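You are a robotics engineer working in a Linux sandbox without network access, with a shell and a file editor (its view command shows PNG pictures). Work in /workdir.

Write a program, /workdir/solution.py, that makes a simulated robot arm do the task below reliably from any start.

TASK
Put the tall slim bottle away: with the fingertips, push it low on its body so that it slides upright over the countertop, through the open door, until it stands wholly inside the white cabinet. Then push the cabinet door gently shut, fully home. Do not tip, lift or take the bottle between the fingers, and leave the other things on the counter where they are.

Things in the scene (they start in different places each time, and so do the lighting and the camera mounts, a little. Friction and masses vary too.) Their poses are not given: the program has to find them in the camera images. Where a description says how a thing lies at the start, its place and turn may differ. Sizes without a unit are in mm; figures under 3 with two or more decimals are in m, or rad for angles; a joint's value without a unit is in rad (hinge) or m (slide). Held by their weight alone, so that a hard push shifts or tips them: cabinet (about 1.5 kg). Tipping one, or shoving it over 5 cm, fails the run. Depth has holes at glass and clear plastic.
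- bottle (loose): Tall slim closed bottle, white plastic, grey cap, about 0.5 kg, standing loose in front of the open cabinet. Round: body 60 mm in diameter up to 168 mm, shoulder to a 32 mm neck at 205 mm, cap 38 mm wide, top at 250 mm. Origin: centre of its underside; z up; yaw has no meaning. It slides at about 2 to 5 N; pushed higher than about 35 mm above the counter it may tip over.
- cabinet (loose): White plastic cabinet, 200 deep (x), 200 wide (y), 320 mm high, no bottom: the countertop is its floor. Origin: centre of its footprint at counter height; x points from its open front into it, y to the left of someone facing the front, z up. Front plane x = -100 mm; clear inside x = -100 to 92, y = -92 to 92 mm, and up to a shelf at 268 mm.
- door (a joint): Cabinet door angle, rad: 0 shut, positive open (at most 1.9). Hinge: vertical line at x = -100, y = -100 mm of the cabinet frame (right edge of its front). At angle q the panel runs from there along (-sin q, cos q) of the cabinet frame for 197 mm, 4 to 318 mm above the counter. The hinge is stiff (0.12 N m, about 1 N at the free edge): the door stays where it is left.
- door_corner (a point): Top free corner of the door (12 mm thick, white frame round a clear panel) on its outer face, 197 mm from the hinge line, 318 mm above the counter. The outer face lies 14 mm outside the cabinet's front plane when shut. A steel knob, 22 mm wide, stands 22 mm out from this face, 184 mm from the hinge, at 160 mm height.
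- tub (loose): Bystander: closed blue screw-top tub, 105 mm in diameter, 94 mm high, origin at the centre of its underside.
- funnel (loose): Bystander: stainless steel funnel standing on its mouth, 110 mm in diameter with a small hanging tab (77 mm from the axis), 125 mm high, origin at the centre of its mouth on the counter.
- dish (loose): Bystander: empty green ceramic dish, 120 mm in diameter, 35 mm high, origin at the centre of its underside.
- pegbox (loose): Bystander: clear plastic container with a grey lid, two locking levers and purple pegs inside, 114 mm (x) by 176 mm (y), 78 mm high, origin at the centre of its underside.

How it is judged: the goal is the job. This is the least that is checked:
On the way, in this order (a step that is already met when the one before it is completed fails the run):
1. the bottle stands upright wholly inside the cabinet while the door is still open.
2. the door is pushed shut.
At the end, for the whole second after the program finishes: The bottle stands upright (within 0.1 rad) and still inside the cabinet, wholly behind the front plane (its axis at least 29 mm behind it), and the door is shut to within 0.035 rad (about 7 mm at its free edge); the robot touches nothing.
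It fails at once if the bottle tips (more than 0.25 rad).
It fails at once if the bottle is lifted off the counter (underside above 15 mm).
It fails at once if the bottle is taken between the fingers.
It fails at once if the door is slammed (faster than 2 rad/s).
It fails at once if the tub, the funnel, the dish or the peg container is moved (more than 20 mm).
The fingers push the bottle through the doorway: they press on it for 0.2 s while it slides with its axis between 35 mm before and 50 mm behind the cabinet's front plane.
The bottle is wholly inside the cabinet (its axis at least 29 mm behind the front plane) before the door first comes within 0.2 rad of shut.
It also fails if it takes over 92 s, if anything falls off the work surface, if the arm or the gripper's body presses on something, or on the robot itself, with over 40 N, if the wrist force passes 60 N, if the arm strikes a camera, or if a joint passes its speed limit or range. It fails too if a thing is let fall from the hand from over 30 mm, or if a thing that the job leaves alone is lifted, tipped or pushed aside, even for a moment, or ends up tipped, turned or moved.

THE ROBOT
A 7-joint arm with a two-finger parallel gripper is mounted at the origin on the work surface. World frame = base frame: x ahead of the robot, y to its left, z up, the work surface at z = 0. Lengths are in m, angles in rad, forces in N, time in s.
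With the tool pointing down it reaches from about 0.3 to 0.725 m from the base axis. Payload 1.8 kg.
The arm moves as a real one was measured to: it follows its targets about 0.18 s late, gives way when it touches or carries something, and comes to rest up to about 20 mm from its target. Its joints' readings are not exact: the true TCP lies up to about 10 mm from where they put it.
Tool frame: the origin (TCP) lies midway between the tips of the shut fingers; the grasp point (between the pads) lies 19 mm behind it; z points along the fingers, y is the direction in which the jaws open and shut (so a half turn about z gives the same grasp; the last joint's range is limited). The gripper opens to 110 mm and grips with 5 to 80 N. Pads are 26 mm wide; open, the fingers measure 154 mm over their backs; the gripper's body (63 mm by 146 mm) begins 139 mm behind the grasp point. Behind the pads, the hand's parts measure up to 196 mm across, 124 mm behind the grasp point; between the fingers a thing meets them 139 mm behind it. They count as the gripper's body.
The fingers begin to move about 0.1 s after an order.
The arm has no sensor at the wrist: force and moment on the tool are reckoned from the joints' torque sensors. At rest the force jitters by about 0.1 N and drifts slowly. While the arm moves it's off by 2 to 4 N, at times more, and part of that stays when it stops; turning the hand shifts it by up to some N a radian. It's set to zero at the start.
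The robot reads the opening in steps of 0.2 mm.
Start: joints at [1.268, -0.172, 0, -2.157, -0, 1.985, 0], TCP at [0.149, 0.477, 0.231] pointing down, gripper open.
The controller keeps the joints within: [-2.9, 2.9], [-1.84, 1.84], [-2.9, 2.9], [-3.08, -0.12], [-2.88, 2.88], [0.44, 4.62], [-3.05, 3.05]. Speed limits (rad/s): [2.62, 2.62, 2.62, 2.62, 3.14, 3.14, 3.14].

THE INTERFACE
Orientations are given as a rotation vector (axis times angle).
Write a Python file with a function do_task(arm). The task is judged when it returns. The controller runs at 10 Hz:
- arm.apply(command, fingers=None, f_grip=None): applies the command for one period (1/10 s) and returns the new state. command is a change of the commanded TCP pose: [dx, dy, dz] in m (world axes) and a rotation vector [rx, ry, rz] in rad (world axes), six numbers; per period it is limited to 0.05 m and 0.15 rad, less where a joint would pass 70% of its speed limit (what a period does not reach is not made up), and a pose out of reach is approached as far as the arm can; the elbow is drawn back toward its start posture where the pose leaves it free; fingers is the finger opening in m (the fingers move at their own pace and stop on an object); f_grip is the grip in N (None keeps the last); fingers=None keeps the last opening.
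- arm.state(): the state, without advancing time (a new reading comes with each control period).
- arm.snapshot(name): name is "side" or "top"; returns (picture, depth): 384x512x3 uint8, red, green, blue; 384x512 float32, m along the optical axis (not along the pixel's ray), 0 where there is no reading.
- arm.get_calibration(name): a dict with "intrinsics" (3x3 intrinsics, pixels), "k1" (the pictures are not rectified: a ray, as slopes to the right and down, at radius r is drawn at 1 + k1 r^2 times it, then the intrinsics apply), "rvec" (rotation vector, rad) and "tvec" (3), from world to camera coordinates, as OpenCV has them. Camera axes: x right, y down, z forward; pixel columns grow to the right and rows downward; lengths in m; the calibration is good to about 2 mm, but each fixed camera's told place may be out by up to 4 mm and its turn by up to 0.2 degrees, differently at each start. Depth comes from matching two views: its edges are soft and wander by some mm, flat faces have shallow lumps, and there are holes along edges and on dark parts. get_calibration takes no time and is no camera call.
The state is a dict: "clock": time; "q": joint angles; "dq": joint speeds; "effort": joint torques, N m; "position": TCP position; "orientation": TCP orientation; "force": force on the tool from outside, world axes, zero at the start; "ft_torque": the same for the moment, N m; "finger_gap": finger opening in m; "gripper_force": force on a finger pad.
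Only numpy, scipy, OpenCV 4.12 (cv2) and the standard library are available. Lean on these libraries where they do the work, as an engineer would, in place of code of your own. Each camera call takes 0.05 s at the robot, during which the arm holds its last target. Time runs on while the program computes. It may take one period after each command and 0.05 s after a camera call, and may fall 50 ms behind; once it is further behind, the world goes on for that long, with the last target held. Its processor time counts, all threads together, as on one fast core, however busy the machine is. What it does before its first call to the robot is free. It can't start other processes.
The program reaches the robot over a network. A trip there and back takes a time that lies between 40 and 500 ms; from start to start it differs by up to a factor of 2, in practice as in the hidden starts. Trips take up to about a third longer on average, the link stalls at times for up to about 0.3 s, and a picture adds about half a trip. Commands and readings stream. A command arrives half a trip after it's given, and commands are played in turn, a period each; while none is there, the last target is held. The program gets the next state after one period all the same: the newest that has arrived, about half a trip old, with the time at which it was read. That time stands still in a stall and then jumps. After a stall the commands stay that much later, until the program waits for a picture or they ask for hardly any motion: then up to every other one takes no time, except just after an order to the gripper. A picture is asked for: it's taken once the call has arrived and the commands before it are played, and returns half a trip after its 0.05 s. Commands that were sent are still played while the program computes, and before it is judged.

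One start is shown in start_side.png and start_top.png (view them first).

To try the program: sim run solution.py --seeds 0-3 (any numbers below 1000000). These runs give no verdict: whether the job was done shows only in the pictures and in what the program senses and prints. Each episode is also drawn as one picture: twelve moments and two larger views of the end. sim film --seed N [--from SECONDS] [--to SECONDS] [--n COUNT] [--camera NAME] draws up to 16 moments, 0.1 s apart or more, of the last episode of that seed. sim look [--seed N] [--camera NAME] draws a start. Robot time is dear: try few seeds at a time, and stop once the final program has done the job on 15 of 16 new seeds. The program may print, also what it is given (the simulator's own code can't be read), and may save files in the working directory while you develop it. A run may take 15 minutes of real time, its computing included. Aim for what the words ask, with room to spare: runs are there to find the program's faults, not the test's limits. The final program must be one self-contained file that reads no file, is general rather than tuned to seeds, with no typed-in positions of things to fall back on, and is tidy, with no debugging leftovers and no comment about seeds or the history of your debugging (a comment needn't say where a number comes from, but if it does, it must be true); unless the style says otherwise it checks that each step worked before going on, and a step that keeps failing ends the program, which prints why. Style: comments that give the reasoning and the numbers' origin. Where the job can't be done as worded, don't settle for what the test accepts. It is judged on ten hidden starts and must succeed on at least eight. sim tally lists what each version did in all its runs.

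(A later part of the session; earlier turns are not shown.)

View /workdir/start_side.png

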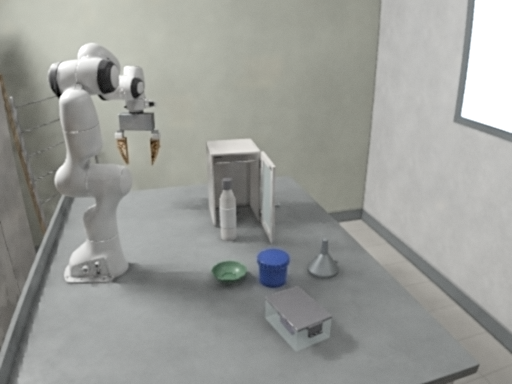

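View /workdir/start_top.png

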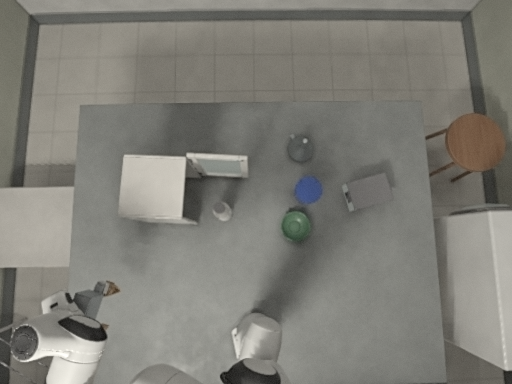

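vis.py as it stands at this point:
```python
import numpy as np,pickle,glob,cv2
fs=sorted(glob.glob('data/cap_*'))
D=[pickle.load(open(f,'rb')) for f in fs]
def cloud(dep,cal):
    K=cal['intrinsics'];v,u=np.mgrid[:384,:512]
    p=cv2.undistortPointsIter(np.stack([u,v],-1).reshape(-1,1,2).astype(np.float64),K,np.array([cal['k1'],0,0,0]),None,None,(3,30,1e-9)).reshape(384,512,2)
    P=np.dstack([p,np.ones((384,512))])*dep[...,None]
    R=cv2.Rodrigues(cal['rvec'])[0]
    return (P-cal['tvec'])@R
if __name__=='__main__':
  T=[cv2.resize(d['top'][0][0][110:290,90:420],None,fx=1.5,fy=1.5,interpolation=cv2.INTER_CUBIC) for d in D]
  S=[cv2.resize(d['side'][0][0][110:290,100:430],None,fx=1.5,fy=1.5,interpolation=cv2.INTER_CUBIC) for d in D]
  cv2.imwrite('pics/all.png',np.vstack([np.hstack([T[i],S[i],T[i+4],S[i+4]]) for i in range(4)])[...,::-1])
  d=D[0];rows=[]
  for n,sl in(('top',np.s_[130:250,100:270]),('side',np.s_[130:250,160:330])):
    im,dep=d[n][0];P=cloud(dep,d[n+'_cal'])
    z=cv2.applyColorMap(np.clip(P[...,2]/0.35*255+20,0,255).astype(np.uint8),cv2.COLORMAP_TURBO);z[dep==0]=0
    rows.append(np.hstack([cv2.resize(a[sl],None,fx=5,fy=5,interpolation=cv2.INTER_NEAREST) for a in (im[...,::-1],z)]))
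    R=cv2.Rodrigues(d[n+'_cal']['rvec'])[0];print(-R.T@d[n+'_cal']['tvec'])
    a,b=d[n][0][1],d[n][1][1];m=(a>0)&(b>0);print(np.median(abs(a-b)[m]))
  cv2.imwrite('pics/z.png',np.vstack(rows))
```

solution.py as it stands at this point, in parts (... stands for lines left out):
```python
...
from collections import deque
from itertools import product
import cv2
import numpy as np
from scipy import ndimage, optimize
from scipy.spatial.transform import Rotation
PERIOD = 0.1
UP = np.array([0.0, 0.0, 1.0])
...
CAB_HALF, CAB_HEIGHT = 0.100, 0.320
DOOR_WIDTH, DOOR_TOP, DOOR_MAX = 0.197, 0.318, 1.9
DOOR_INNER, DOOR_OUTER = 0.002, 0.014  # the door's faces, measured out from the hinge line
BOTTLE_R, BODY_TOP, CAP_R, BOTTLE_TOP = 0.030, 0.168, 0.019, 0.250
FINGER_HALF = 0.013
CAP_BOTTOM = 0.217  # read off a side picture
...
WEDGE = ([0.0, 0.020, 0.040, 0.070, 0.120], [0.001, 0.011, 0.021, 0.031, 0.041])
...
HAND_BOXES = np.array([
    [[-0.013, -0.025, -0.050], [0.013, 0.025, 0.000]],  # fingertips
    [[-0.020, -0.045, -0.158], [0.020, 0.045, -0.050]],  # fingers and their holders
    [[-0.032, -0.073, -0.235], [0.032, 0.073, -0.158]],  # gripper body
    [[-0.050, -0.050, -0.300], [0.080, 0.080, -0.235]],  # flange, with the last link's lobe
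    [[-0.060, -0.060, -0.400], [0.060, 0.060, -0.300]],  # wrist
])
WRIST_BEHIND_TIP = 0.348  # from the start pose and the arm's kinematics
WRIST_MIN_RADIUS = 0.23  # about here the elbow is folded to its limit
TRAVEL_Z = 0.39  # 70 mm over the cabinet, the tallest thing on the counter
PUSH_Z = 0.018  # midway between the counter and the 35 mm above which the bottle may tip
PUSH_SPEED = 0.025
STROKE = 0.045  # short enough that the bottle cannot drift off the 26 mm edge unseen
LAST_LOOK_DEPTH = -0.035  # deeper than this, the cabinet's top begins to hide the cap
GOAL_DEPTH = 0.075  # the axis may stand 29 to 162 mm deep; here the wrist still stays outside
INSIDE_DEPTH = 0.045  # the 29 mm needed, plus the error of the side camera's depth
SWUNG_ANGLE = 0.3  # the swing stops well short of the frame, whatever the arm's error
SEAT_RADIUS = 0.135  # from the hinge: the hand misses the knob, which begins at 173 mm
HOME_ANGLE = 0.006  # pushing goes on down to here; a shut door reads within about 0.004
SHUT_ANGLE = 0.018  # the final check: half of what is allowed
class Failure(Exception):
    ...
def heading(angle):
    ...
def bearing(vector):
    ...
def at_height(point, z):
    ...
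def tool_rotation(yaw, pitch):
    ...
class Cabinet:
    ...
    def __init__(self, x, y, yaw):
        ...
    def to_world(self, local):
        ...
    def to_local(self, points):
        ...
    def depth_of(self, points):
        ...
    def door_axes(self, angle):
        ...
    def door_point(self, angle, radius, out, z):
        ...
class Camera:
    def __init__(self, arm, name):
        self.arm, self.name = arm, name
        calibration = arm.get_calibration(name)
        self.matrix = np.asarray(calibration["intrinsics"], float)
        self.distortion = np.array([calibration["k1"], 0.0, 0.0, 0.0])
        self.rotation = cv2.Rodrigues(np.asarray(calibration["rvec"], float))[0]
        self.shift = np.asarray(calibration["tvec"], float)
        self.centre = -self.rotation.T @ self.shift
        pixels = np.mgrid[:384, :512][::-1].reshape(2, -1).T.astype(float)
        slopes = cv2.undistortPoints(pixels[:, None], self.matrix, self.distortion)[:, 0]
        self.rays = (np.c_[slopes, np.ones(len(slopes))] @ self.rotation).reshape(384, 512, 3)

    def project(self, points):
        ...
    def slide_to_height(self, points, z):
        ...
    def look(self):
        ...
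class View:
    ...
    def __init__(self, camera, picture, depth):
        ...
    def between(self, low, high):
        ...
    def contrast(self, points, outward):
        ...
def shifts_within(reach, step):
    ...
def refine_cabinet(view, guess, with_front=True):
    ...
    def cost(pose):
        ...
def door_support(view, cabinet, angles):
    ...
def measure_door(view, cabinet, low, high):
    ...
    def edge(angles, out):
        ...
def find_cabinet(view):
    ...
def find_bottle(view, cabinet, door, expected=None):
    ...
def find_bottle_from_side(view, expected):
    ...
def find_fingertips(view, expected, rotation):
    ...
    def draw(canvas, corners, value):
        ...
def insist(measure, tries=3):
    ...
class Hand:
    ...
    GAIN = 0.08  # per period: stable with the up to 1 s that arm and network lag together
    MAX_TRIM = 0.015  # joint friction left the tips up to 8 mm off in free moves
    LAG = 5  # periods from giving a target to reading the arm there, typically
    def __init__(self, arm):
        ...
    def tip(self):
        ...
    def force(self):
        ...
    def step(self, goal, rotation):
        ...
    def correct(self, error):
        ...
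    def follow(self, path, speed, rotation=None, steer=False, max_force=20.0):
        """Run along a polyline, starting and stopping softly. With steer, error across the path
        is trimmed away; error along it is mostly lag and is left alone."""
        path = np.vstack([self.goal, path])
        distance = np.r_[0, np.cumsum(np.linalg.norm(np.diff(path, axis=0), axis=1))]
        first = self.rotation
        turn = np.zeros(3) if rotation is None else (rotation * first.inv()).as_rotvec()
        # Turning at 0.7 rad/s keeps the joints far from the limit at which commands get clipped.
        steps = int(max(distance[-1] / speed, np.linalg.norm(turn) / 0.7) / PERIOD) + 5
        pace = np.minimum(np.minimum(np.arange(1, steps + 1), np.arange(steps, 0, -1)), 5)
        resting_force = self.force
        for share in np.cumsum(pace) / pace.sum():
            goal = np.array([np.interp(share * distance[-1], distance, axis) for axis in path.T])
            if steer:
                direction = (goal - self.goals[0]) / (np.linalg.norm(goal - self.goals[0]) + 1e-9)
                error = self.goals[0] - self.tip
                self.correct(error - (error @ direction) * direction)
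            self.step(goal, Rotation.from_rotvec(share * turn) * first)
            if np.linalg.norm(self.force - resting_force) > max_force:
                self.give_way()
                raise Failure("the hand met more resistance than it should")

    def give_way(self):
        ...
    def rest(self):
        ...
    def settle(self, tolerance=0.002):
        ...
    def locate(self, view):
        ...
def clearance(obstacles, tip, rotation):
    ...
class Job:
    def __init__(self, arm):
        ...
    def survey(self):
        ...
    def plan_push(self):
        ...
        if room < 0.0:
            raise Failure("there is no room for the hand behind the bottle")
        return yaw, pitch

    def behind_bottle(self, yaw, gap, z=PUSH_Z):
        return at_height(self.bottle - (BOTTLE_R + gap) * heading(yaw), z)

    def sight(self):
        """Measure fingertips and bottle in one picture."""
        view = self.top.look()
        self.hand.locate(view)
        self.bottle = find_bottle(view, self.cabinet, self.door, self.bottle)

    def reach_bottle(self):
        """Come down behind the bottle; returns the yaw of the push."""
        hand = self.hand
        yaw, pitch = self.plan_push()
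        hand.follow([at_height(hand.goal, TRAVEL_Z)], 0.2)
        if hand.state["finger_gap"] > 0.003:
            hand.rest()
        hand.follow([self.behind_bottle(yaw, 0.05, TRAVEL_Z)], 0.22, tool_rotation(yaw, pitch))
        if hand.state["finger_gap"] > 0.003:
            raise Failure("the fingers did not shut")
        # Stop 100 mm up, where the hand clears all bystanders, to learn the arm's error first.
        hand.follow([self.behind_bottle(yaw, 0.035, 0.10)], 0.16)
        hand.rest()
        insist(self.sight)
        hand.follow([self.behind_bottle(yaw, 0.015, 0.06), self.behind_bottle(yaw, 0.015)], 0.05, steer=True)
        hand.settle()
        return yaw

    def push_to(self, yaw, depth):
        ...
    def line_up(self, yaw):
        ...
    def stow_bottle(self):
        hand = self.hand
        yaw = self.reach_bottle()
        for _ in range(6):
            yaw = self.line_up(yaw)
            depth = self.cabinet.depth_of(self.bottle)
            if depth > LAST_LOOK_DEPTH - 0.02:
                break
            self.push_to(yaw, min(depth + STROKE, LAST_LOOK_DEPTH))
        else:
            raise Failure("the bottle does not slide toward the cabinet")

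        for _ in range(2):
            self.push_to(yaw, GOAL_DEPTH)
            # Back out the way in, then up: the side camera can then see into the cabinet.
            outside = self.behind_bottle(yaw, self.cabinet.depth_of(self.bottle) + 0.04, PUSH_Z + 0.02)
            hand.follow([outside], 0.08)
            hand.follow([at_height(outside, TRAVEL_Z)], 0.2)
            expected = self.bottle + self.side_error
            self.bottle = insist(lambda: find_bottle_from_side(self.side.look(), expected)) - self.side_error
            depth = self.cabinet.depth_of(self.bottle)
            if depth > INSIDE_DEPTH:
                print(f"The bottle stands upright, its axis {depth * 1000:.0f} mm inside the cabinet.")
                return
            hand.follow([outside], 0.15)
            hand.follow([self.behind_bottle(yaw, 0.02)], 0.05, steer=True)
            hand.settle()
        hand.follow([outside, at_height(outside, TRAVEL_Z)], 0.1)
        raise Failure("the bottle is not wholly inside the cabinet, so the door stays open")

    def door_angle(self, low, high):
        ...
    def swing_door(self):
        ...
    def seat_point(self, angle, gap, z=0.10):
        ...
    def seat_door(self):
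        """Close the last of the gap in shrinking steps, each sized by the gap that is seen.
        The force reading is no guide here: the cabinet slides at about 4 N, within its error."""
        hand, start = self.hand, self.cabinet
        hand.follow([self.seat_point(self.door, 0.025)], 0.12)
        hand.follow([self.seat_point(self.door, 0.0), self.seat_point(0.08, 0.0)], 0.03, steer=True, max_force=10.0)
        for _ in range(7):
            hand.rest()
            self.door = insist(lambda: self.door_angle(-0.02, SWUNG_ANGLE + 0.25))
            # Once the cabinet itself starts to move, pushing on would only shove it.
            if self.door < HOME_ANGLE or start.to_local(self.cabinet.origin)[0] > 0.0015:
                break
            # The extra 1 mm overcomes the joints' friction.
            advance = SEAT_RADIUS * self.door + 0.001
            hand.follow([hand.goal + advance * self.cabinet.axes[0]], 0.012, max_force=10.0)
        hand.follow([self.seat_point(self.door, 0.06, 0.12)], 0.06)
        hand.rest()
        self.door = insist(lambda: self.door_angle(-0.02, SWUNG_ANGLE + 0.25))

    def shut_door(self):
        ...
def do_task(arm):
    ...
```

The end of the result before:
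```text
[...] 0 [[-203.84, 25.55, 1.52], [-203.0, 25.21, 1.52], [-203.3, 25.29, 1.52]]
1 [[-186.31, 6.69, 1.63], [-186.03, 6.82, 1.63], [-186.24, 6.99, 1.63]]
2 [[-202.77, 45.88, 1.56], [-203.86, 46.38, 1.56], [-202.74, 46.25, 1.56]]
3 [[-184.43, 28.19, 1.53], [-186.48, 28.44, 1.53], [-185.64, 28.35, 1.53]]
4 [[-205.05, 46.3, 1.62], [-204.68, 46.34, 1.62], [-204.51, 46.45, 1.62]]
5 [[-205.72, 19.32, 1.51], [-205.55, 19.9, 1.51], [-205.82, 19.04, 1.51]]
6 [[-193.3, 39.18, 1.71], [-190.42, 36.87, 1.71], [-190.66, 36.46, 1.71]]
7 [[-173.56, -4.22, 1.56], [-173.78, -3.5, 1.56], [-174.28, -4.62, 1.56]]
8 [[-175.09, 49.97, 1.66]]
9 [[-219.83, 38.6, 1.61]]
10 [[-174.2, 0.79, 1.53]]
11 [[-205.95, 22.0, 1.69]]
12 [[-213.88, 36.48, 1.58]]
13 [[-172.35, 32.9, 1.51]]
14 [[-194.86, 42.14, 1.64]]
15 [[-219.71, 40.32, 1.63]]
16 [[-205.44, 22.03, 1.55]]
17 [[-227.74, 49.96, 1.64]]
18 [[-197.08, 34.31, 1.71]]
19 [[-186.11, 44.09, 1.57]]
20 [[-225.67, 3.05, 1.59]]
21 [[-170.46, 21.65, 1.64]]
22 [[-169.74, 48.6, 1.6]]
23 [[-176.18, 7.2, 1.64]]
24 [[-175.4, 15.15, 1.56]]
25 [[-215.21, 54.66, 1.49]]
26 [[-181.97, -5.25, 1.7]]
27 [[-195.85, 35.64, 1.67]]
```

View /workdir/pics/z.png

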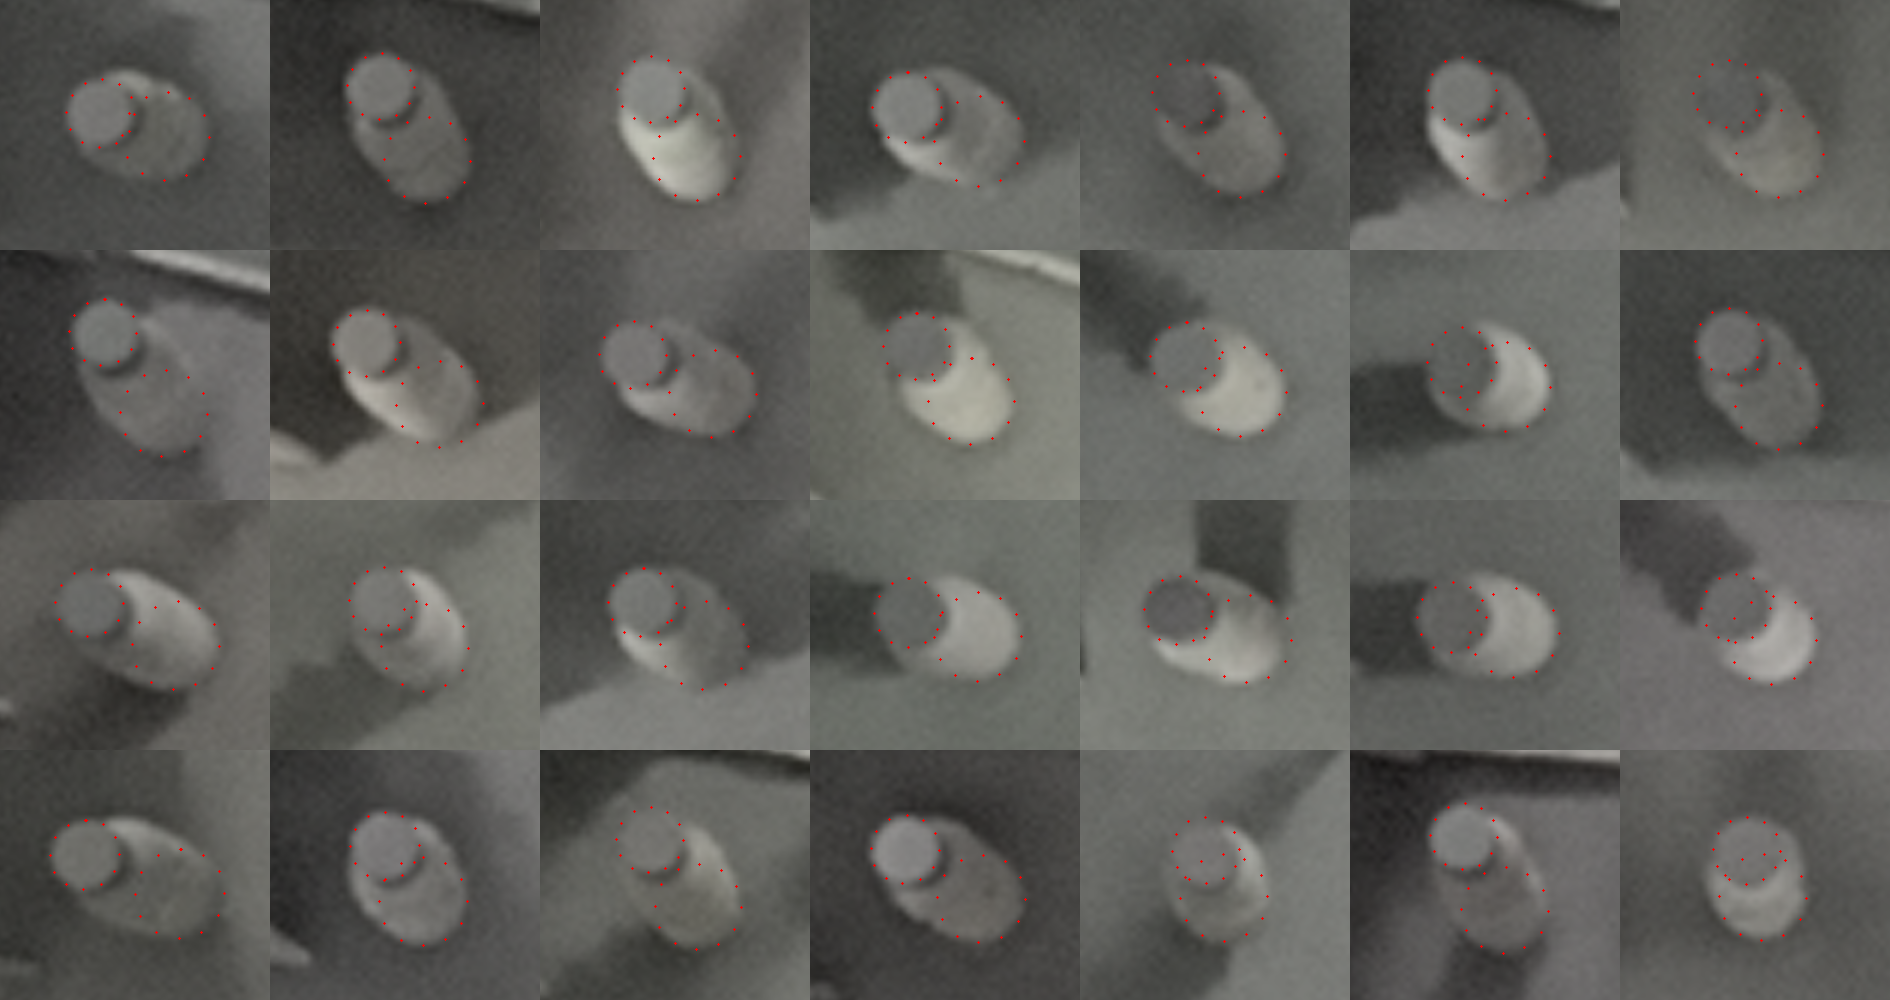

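```bash
cd /workdir; cat solution.py devtail.py > dev.py; sim run dev.py --seeds 24-27; sim tally
```

```text
seed 24: ran (48.68 s, 0.17 s of it while the program computed)
  peaks (forces smoothed over 0.04 s; joint_speed as a share of its limit): {'wrist_N': 2.02, 'joint_speed': 0.36}
  printed:
    0.4 survey [514.9 419.2] yaw 1.44 door 1.56 b [-75.2  15.3] sideerr [  0. -18.]
    0.4 plan_push 1.34 47 room 75
    8.2 sight b [-75.8  15.7] gap 36.1 lat -10.7 z 98.0 off [-4.6  1.6] trim [0. 0. 0.]
    11.3 sight b [-76.3  15.1] gap 13.4 lat -0.9 z 19.5 off [-5.   2.7] trim [ 8.7 -0.8  1.3]
    14.6 push_to b [-40.1  11.4] tip [-70.   13.6  17.9]
    15.0 sight b [-37.7  11. ] gap 0.1 lat -1.9 z 17.8 off [-7.1  5.5] trim [ 7.5 -0.4 -0.6]
    20.4 push_to b [67.9  0.3] tip [38.   3.4 17.4]
    The bottle stands upright, its axis 74 mm inside the cabinet.
    24.8 stow_bottle [74.2 -1.9]
    35.7 door_angle 0.296 tip [-113.5    3.6  270.3] F [1.5 1.4 0.6] cab [0. 1.] 0.000
    40.8 door_angle 0.095 tip [-28.5  32.3  98.4] F [-0.5  1.  -0. ] cab [0.1 1. ] -0.001
    43.3 door_angle 0.012 tip [-16.3  35.1 100. ] F [-1.8 -0.5  0.4] cab [0.1 1. ] -0.002
    44.9 door_angle 0.001 tip [-14.7  35.2 100. ] F [-0.9  1.2 -0.3] cab [0.1 1. ] -0.002
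    47.3 door_angle 0.001 tip [-68.7  21.8 116. ] F [-0.2  0.5  0.3] cab [0.1 1. ] -0.002
    The door is shut: 0.001 rad.
    qmin [0.16, -0.63, -0.58, -2.62, -0.0, 1.61, -0.86] qmax [1.27, 0.33, 0.12, -1.52, 1.51, 2.6, 1.02]
    data/run_514_419.pkl
seed 25: ran (51.54 s, 0.13 s of it while the program computed)
  peaks (forces smoothed over 0.04 s; joint_speed as a share of its limit): {'wrist_N': 1.56, 'joint_speed': 0.33}
  printed:
    0.7 survey [562.  231.8] yaw 1.38 door 1.49 b [-116.9   57.1] sideerr [12.  6.]
    0.7 plan_push 1.19 47 room 44
    8.8 sight b [-116.    56.2] gap 36.3 lat -8.5 z 98.5 off [-1.8  1. ] trim [0. 0. 0.]
    12.2 sight b [-115.    55.1] gap 19.4 lat -0.8 z 19.0 off [-4.  -1.9] trim [ 8.1 -4.6  0.1]
    15.9 push_to b [-75.5  47.4] tip [-105.1   51.9   18.3]
    16.2 sight b [-73.5  48.2] gap 1.8 lat 2.3 z 18.3 off [-4.  -1.9] trim [ 2.5 -2.1 -1.4]
    18.7 push_to b [-40.8  41.9] tip [-70.   48.8  17.9]
    19.0 sight b [-38.9  44.7] gap 3.4 lat 1.6 z 17.9 off [-5.1 -3.9] trim [ 1.6 -1.8 -2. ]
    24.6 push_to b [67.6 24.1] tip [38.1 29.6 17.5]
    The bottle stands upright, its axis 73 mm inside the cabinet.
    29.1 stow_bottle [72.9 28.2]
    40.0 door_angle 0.303 tip [-115.6    2.9  268.7] F [0.2 2.7 3. ] cab [0.2 0.4] 0.001
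    45.2 door_angle 0.084 tip [-31.9  30.8  99.3] F [-0.   2.5  2.4] cab [0.1 0.4] 0.001
    47.7 door_angle 0.005 tip [-20.2  32.3  99.3] F [-1.1  0.9  1.1] cab [0.1 0.4] 0.001
    50.2 door_angle 0.004 tip [-74.   25.9 118.5] F [0.8 1.3 1.7] cab [0.2 0.6] 0.001
    The door is shut: 0.004 rad.
    qmin [-0.37, -0.87, -0.76, -2.57, -0.0, 1.61, -0.95] qmax [1.27, 0.24, 0.15, -1.42, 1.42, 2.5, 0.66]
    data/run_561_231.pkl
seed 26: ran (48.58 s, 0.17 s of it while the program computed)
  peaks (forces smoothed over 0.04 s; joint_speed as a share of its limit): {'wrist_N': 1.66, 'joint_speed': 0.33}
  printed:
    0.5 survey [549.3 250.3] yaw 1.47 door 1.67 b [-95.6  35.4] sideerr [3. 0.]
    0.5 plan_push 1.43 56 room 17
    8.2 sight b [-95.8  36.3] gap 35.3 lat -8.6 z 97.6 off [-3.7 -0.1] trim [0. 0. 0.]
    11.4 sight b [-95.2  35.5] gap 15.5 lat -5.1 z 18.8 off [-7.  -0.1] trim [ 5.  -1.3 -0. ]
    14.9 push_to b [-56.3  34.3] tip [-86.4  34.5  17.5]
    15.1 sight b [-54.4  33.8] gap 2.0 lat 0.4 z 17.5 off [-7.  -0.2] trim [ 2.4 -0.8 -0.9]
    21.2 push_to b [66.6 30. ] tip [36.6 32.  18.2]
    The bottle stands upright, its axis 69 mm inside the cabinet.
    25.6 stow_bottle [69.2 33.3]
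    36.9 door_angle 0.325 tip [-114.2    1.1  269.8] F [ 1.4 -1.1 -1.2] cab [0.2 0.5] -0.003
    42.2 door_angle 0.102 tip [-31.8  31.4 100. ] F [ 0.4 -1.1 -1.2] cab [0.1 0.6] -0.002
    44.8 door_angle 0.002 tip [-16.9  33.3  99.9] F [-0.8 -0.5 -2.6] cab [0.1 0.6] -0.002
    47.2 door_angle 0.002 tip [-72.6  28.8 117.9] F [ 2.6  0.2 -1.5] cab [0.2 0.7] -0.003
    The door is shut: 0.002 rad.
    qmin [-0.26, -0.64, -0.75, -2.36, -0.0, 1.61, -0.77] qmax [1.27, 0.36, 0.18, -1.19, 0.96, 2.49, 0.58]
    data/run_549_250.pkl
seed 27: ran (47.47 s, 0.38 s of it while the program computed)
  peaks (forces smoothed over 0.04 s; joint_speed as a share of its limit): {'wrist_N': 1.6, 'joint_speed': 0.36}
  printed:
    0.6 survey [581.5 323.7] yaw 1.37 door 1.70 b [-82.1  -5.2] sideerr [-9.  3.]
    0.6 plan_push 1.21 47 room 60
    8.2 sight b [-81.9  -4.8] gap 42.1 lat -2.7 z 95.7 off [ 3.  -7.4] trim [0. 0. 0.]
    11.5 sight b [-82.   -4.6] gap 13.2 lat 0.1 z 17.8 off [ 2.2 -5.9] trim [ 9.8 -2.2 -0.3]
    14.8 push_to b [-42.5 -10.8] tip [-72.3  -7.   18. ]
    15.2 sight b [-39.3 -10.3] gap 4.0 lat 2.3 z 18.0 off [ 2.2 -6.9] trim [ 8.1 -1.6  0. ]
    20.8 push_to b [ 67.8 -27.2] tip [ 38.2 -22.8  17.4]
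    The bottle stands upright, its axis 75 mm inside the cabinet.
    25.2 stow_bottle [ 74.9 -31.9]
    36.5 door_angle 0.274 tip [-114.9    2.   269.7] F [ 0.2  2.2 -1.2] cab [0.3 1.4] -0.002
    41.8 door_angle 0.053 tip [-28.2  28.6  96.3] F [-0.5  1.7 -1.1] cab [0.3 1.5] -0.001
    43.7 door_angle 0.004 tip [-21.2  29.8  96.5] F [-0.9  1.9 -0.7] cab [0.3 1.5] -0.001
    46.1 door_angle 0.004 tip [-71.3  23.9 115.7] F [-0.3  3.  -0.5] cab [0.3 1.5] -0.001
    The door is shut: 0.004 rad.
    qmin [-0.1, -0.63, -0.68, -2.44, -0.0, 1.61, -0.82] qmax [1.27, 0.4, 0.19, -1.27, 1.37, 2.59, 0.9]
    data/run_581_323.pkl
seed 24 drawn, picture: /workdir/pics/film_35_24.png
seed 25 drawn, picture: /workdir/pics/film_35_25.png
seed 26 drawn, picture: /workdir/pics/film_35_26.png
seed 27 drawn, picture: /workdir/pics/film_35_27.png
4 run
version 1, cap.py: 8 runs, on seeds 0-7; peak wrist force 0 N, highest fall 0 mm, largest shift of a thing to be left alone 0 mm
version 2, exp1.py: 1 runs, on seeds 0; peak wrist force 1 N, highest fall 0 mm, largest shift of a thing to be left alone 0 mm
version 3, cap.py: 20 runs, on seeds 8-27; peak wrist force 0 N, highest fall 0 mm, largest shift of a thing to be left alone 0 mm
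version 4, dev.py: 2 runs, on seeds 0-1; peak wrist force 4 N, highest fall 0 mm, largest shift of a thing to be left alone 0 mm
version 5, dev.py: 4 runs, on seeds 24-27; peak wrist force 2 N, highest fall 0 mm, largest shift of a thing to be left alone 0 mm
The program as it stands hasn't run.
```

```bash
cd /workdir; sim film --seed 26 --from 9 --to 26 --n 12 --camera top; cat > v6.py <<'E'
import pickle,numpy as np,glob,sys
from solution import *
np.set_printoptions(suppress=True,precision=1,linewidth=200)
for fn in sys.argv[1:] or sorted(glob.glob('data/run_*')):
    L=pickle.load(open(fn,'rb'));S=L['steps'];p=np.array([s[0]['position'] for s in S]);g=np.array([s[1] for s in S]);F=np.array([s[0]['force'] for s in S])
    low=np.abs(g[:,2]-PUSH_Z)<1e-4;low[np.argmax(low):np.argmax(low)+10]=False
    Fm=np.array([F[max(0,i-3):i+1].mean(0) for i in range(len(F))]);k=np.where(low)[0]
    print(fn,'push z %.1f..%.1f'%(p[low,2].min()*1e3,p[low,2].max()*1e3),'min z %.1f'%(p[:,2].min()*1e3),'F span in push',np.ptp(Fm[k],axis=0),'all',np.ptp(Fm,axis=0))
E
python3 v6.py
```

View /workdir/pics/film_35_26.png

```text
picture: /workdir/pics/part_0_26.png
data/run_489_371.pkl push z 15.9..21.5 min z 11.0 F span in push [3.3 3.4 3.1] all [ 6.8 11.1  4.6]
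data/run_514_419.pkl push z 17.4..19.7 min z 12.1 F span in push [2.6 2.7 2.5] all [6.2 4.4 4.6]
data/run_549_250.pkl push z 17.5..19.1 min z 16.7 F span in push [2.4 4.1 3.8] all [3.7 5.2 3.8]
data/run_561_231.pkl push z 17.5..19.1 min z 12.9 F span in push [2.8 3.  4.1] all [4.7 4.4 4.9]
data/run_581_323.pkl push z 17.4..18.5 min z 12.4 F span in push [3.3 2.7 2.8] all [5.3 3.8 3.7]
data/run_581_334.pkl push z 12.1..22.4 min z 12.1 F span in push [3.2 4.1 3.3] all [7.3 8.8 5.4]
```

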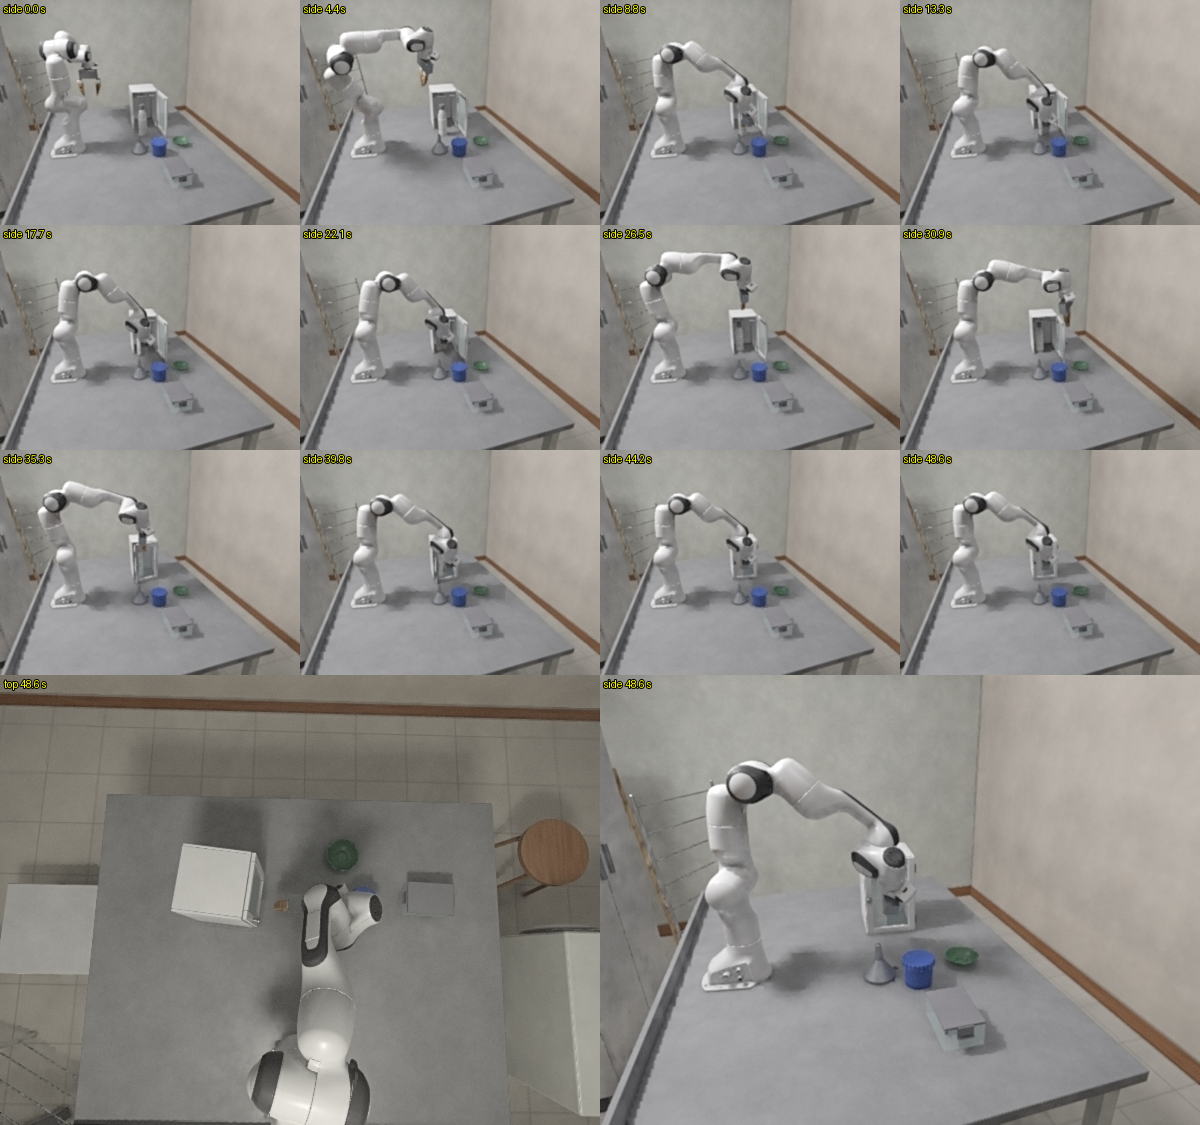

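```bash
cd /workdir; python3 - <<'E'
import pickle,numpy as np
np.set_printoptions(suppress=True,precision=1,linewidth=200)
for fn in ['514_419','581_323']:
    S=pickle.load(open('data/run_%s.pkl'%fn,'rb'))['steps'];p=np.array([s[0]['position'] for s in S]);k=p[:,2].argmin()
    for s in S[k-8:k+5:2]: print('%.1f'%s[0]['clock'],s[0]['position']*1e3,s[1]*1e3)
E
for s in 4 5 6 7 16 17 18 19; do sim look --seed $s --camera top; done; python3 - <<'E'
import glob,cv2,numpy as np
from vis import D
for f in sorted(glob.glob('pics/*look*')):
    im=cv2.resize(cv2.imread(f),(512,384))[...,::-1].astype(float);print(f,np.argmin([np.abs(im-d['top'][0][0]).mean() for d in D]))
E
```

```text
20.6 [510.4 352.7  17.4] [504.7 363.7  18.3]
20.8 [510.4 352.7  17.4] [502.9 356.3  19.6]
20.9 [511.  351.9  17.3] [499.7 342.8  22. ]
21.1 [512.5 345.4  15.2] [496.2 327.9  24.7]
21.4 [513.7 325.6  12.1] [492.6 313.   27.3]
21.6 [512.6 313.7  15.1] [489.  298.1  30. ]
21.8 [509.3 302.4  17.6] [485.5 283.2  32.7]
21.0 [589.1 265.5  17.4] [593.  264.   18.3]
21.2 [589.1 265.5  17.4] [590.3 256.8  19.6]
21.4 [589.5 264.5  17.3] [585.5 243.9  22. ]
21.6 [590.7 254.8  14.8] [580.1 229.5  24.7]
21.8 [589.9 238.5  12.4] [574.7 215.2  27.3]
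21.9 [586.7 224.7  14.9] [569.3 200.8  30. ]
22.2 [581.7 209.1  19.4] [563.8 186.4  32.7]
picture: /workdir/pics/look_1.png
picture: /workdir/pics/look_2.png
picture: /workdir/pics/look_3.png
picture: /workdir/pics/look_4.png
picture: /workdir/pics/look_5.png
picture: /workdir/pics/look_6.png
picture: /workdir/pics/look_7.png
picture: /workdir/pics/look_8.png
pics/look_1.png 4
pics/look_2.png 5
pics/look_3.png 6
pics/look_4.png 7
pics/look_5.png 17
pics/look_6.png 16
pics/look_7.png 18
pics/look_8.png 19
```

```bash
cd /workdir; python3 - <<'E'
s=open('solution.py').read()
def rep(a,b):
    global s
    assert s.count(a)==1,a
    s=s.replace(a,b)
rep('''                self.correct(error - (error @ direction) * direction)
''','''                self.correct(error - (error @ direction) * direction)
            else:
                self.trim *= 0.7  # friction turns with the motion, so the old trim no longer holds
''')
rep('''        if hand.state["finger_gap"] > 0.003:
            hand.rest()
''','')
rep('''            # Back out the way in, then up: the side camera can then see into the cabinet.
            outside = self.behind_bottle(yaw, self.cabinet.depth_of(self.bottle) + 0.04, PUSH_Z + 0.02)
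            hand.follow([outside], 0.08)
''','''            # Back out the way in, rising at once because the tips sag some 6 mm as the joints
            # reverse. Then go up, so that the side camera can see into the cabinet.
            outside = self.behind_bottle(yaw, self.cabinet.depth_of(self.bottle) + 0.04, PUSH_Z + 0.025)
            hand.follow([self.behind_bottle(yaw, 0.025, PUSH_Z + 0.015), outside], 0.06)
''')
rep('''        hand.follow([self.seat_point(self.door, 0.0), self.seat_point(0.08, 0.0)], 0.03, steer=True, max_force=10.0)
''','''        # The first push stops 0.08 rad (11 mm) short of home, which covers the arm's error.
        hand.follow([self.seat_point(self.door, 0.0), self.seat_point(min(self.door, 0.08), 0.0)],
                    0.03, steer=True, max_force=10.0)
''')
rep('''        self.arm, self.name = arm, name
''','''        self.arm, self.name = arm, name
''')
rep("    def sight(self):\n        \"\"\"Measure fingertips and bottle in one picture.\"\"\"","    def sight(self):\n        \"\"\"Measure fingertips and bottle in one picture.\"\"\"")
open('solution.py','w').write(s)
E
cat solution.py devtail.py > dev.py; sim run dev.py --seeds 7; sim run dev.py --seeds 19; python3 v6.py $(ls -t data/run_* | head -2)
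```

```text
seed 7: ran (47.58 s, 0.3 s of it while the program computed)
  peaks (forces smoothed over 0.04 s; joint_speed as a share of its limit): {'wrist_N': 2.14, 'joint_speed': 0.37}
  printed:
    0.6 survey [585.7 352.6] yaw 1.34 door 1.56 b [-74.   -4.5] sideerr [3. 6.]
    0.6 plan_push 1.24 47 room 62
    8.2 sight b [-73.9  -4.3] gap 42.7 lat -9.1 z 95.8 off [-2.7 -5.7] trim [0. 0. 0.]
    11.7 sight b [-73.9  -3.4] gap 14.3 lat 3.6 z 19.0 off [-1.8 -6. ] trim [10.  -1.8  0.8]
    14.9 push_to b [-41.1  -6.9] tip [-71.   -4.8  17.9]
    15.2 sight b [-35.9  -8.8] gap 3.8 lat -1.9 z 17.8 off [-2.9 -4.1] trim [ 8.  -1.2 -0.3]
    20.6 push_to b [ 67.  -19.5] tip [ 37.1 -16.5  17.3]
    The bottle stands upright, its axis 66 mm inside the cabinet.
    25.6 stow_bottle [ 66.3 -16.6]
    36.4 door_angle 0.273 tip [-115.6    8.1  270.9] F [-3.5  0.2 -1. ] cab [0.3 1.6] -0.003
    41.5 door_angle 0.070 tip [-28.   34.7  99.2] F [-4.6  0.4 -1.7] cab [0.3 1.5] -0.002
    43.8 door_angle 0.001 tip [-18.3  36.   99.3] F [-3.4  1.4 -0.1] cab [0.3 1.5] -0.003
    46.2 door_angle 0.003 tip [-69.9  28.2 112.6] F [-2.5 -1.  -1.6] cab [0.3 1.5] -0.003
    The door is shut: 0.003 rad.
    qmin [-0.03, -0.58, -0.65, -2.44, -0.0, 1.61, -0.79] qmax [1.27, 0.42, 0.19, -1.41, 1.36, 2.6, 1.0]
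    data/run_585_352.pkl
seed 7 drawn, picture: /workdir/pics/film_36_7.png
1 run
seed 19: ran (55.62 s, 0.28 s of it while the program computed)
  peaks (forces smoothed over 0.04 s; joint_speed as a share of its limit): {'wrist_N': 2.89, 'joint_speed': 0.4}
  printed:
    0.6 survey [481.9 339.8] yaw 1.30 door 1.57 b [-86.6  44.3] sideerr [-3.  3.]
    0.6 plan_push 1.09 47 room 40
    8.5 sight b [-86.   44.2] gap 34.7 lat -6.2 z 98.1 off [-0.   1.8] trim [0. 0. 0.]
    13.2 sight b [-86.1  45. ] gap 17.3 lat 0.9 z 16.3 off [-1. -0.] trim [7.3 1.8 2.7]
    17.1 push_to b [-40.4  35.3] tip [-69.3  43.6  17.9]
    17.5 sight b [-40.7  36.2] gap -1.4 lat -0.8 z 17.8 off [0. 0.] trim [ 5.4  2.7 -1.4]
    23.3 push_to b [73.2 12. ] tip [44.2 19.7 16.8]
    The bottle stands upright, its axis 76 mm inside the cabinet.
    28.3 stow_bottle [76.1 12.8]
    39.4 door_angle 0.263 tip [-111.7    7.2  271.7] F [-0.2  0.5 -1.7] cab [0.3 1.5] -0.001
    44.4 door_angle 0.050 tip [-25.8  34.2  99. ] F [ 0.4 -0.8 -2.3] cab [0.3 1.6] 0.000
    46.4 door_angle 0.003 tip [-18.5  36.4  99.7] F [-1.5 -2.9 -1.4] cab [0.3 1.6] 0.000
    48.8 door_angle 0.030 tip [-72.3  29.8 112.5] F [ 0.7 -1.4 -3.9] cab [0.3 1.6] -0.001
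    51.8 door_angle 0.002 tip [-22.7  35.6  99.4] F [ 1.5 -1.3 -2.2] cab [0.4 1.6] -0.000
    54.2 door_angle 0.030 tip [-72.   29.8 112.5] F [-0.3 -2.4 -1.7] cab [0.3 1.6] -0.001
    Stopped: the door will not go home: it stands at 0.030 rad.
    qmin [0.08, -1.1, -0.56, -3.07, -0.0, 1.61, -1.02] qmax [1.27, 0.12, 0.08, -1.79, 1.99, 2.67, 1.1]
    data/run_481_339.pkl
seed 19 drawn, picture: /workdir/pics/film_37_19.png
1 run
data/run_481_339.pkl push z 15.8..21.7 min z 15.6 F span in push [3.6 3.7 3.6] all [4.8 5.5 5.3]
data/run_585_352.pkl push z 17.3..19.0 min z 16.6 F span in push [4.1 4.5 2.7] all [4.6 8.6 4. ]
```

```bash
cd /workdir; cat > v7.py <<'E'
from solution import *
import pickle,sys
np.set_printoptions(suppress=True,precision=2,linewidth=200)
L=pickle.load(open(sys.argv[1],'rb'))
class A:
    def get_calibration(s,n):return L['cal'][n]
c=Camera(A(),'top');r=[];cab=Cabinet(*L['cab'])
for n,im,s in L['shots'][-4:]:
    v=View(c,*im);cab=refine_cabinet(v,cab,False)
    g=np.mgrid[-.12:.12:.0004,-.22:-.04:.0004];P=cab.to_world(np.stack([g[1],g[0],0*g[0]+.319],-1));px=c.project(P).astype(np.float32)
    r.append(cv2.remap(im[0],px[...,1].copy(),px[...,0].copy(),cv2.INTER_CUBIC))
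cv2.imwrite('pics/z2.png',np.hstack(r)[...,::-1])
for s in L['steps'][::5]:
    if s[0]['q'][3]<-2.85: print('%.1f'%s[0]['clock'],s[0]['position'],s[0]['q'])
E
python3 v7.py data/run_481_339.pkl
```

View /workdir/pics/z2.png

View /workdir/pics/film_37_19.png

```text
6.7 [0.35 0.11 0.23] [ 0.21 -1.03 -0.46 -2.99  0.37  2.27  0.18]
7.2 [0.36 0.12 0.17] [ 0.2  -0.86 -0.45 -3.07  0.62  2.44 -0.12]
7.7 [0.35 0.12 0.1 ] [ 0.21 -0.61 -0.38 -3.07  0.95  2.54 -0.44]
8.7 [0.35 0.12 0.1 ] [ 0.21 -0.6  -0.38 -3.07  0.97  2.55 -0.46]
9.2 [0.36 0.12 0.09] [ 0.22 -0.58 -0.38 -3.07  1.03  2.56 -0.52]
9.7 [0.36 0.13 0.07] [ 0.3  -0.46 -0.38 -3.04  1.22  2.59 -0.67]
10.2 [0.37 0.13 0.05] [ 0.33 -0.34 -0.38 -2.99  1.38  2.59 -0.82]
10.6 [0.37 0.13 0.03] [ 0.33 -0.22 -0.37 -2.96  1.51  2.57 -0.96]
11.2 [0.37 0.13 0.02] [ 0.32 -0.15 -0.35 -2.93  1.57  2.55 -1.01]
11.7 [0.37 0.13 0.02] [ 0.31 -0.15 -0.34 -2.93  1.57  2.55 -1.01]
12.2 [0.37 0.13 0.02] [ 0.31 -0.15 -0.34 -2.93  1.57  2.55 -1.01]
12.7 [0.37 0.13 0.02] [ 0.31 -0.15 -0.33 -2.93  1.57  2.55 -1.01]
13.5 [0.37 0.13 0.02] [ 0.31 -0.15 -0.33 -2.93  1.57  2.55 -1.01]
14.0 [0.37 0.14 0.02] [ 0.31 -0.15 -0.31 -2.92  1.59  2.55 -1.01]
14.6 [0.38 0.15 0.02] [ 0.31 -0.14 -0.28 -2.91  1.63  2.55 -1.01]
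15.0 [0.38 0.16 0.02] [ 0.31 -0.13 -0.25 -2.89  1.67  2.55 -1.01]
15.3 [0.39 0.16 0.02] [ 0.32 -0.12 -0.23 -2.89  1.69  2.55 -1.01]
16.1 [0.39 0.18 0.02] [ 0.32 -0.09 -0.19 -2.86  1.74  2.55 -1.02]
26.1 [0.4  0.19 0.03] [ 0.32 -0.13 -0.1  -2.85  1.74  2.62 -0.93]
26.5 [0.4  0.19 0.07] [ 0.3  -0.28 -0.1  -2.88  1.49  2.62 -0.67]
27.0 [0.4  0.19 0.18] [ 0.2  -0.62 -0.04 -2.91  1.06  2.49 -0.18]
```

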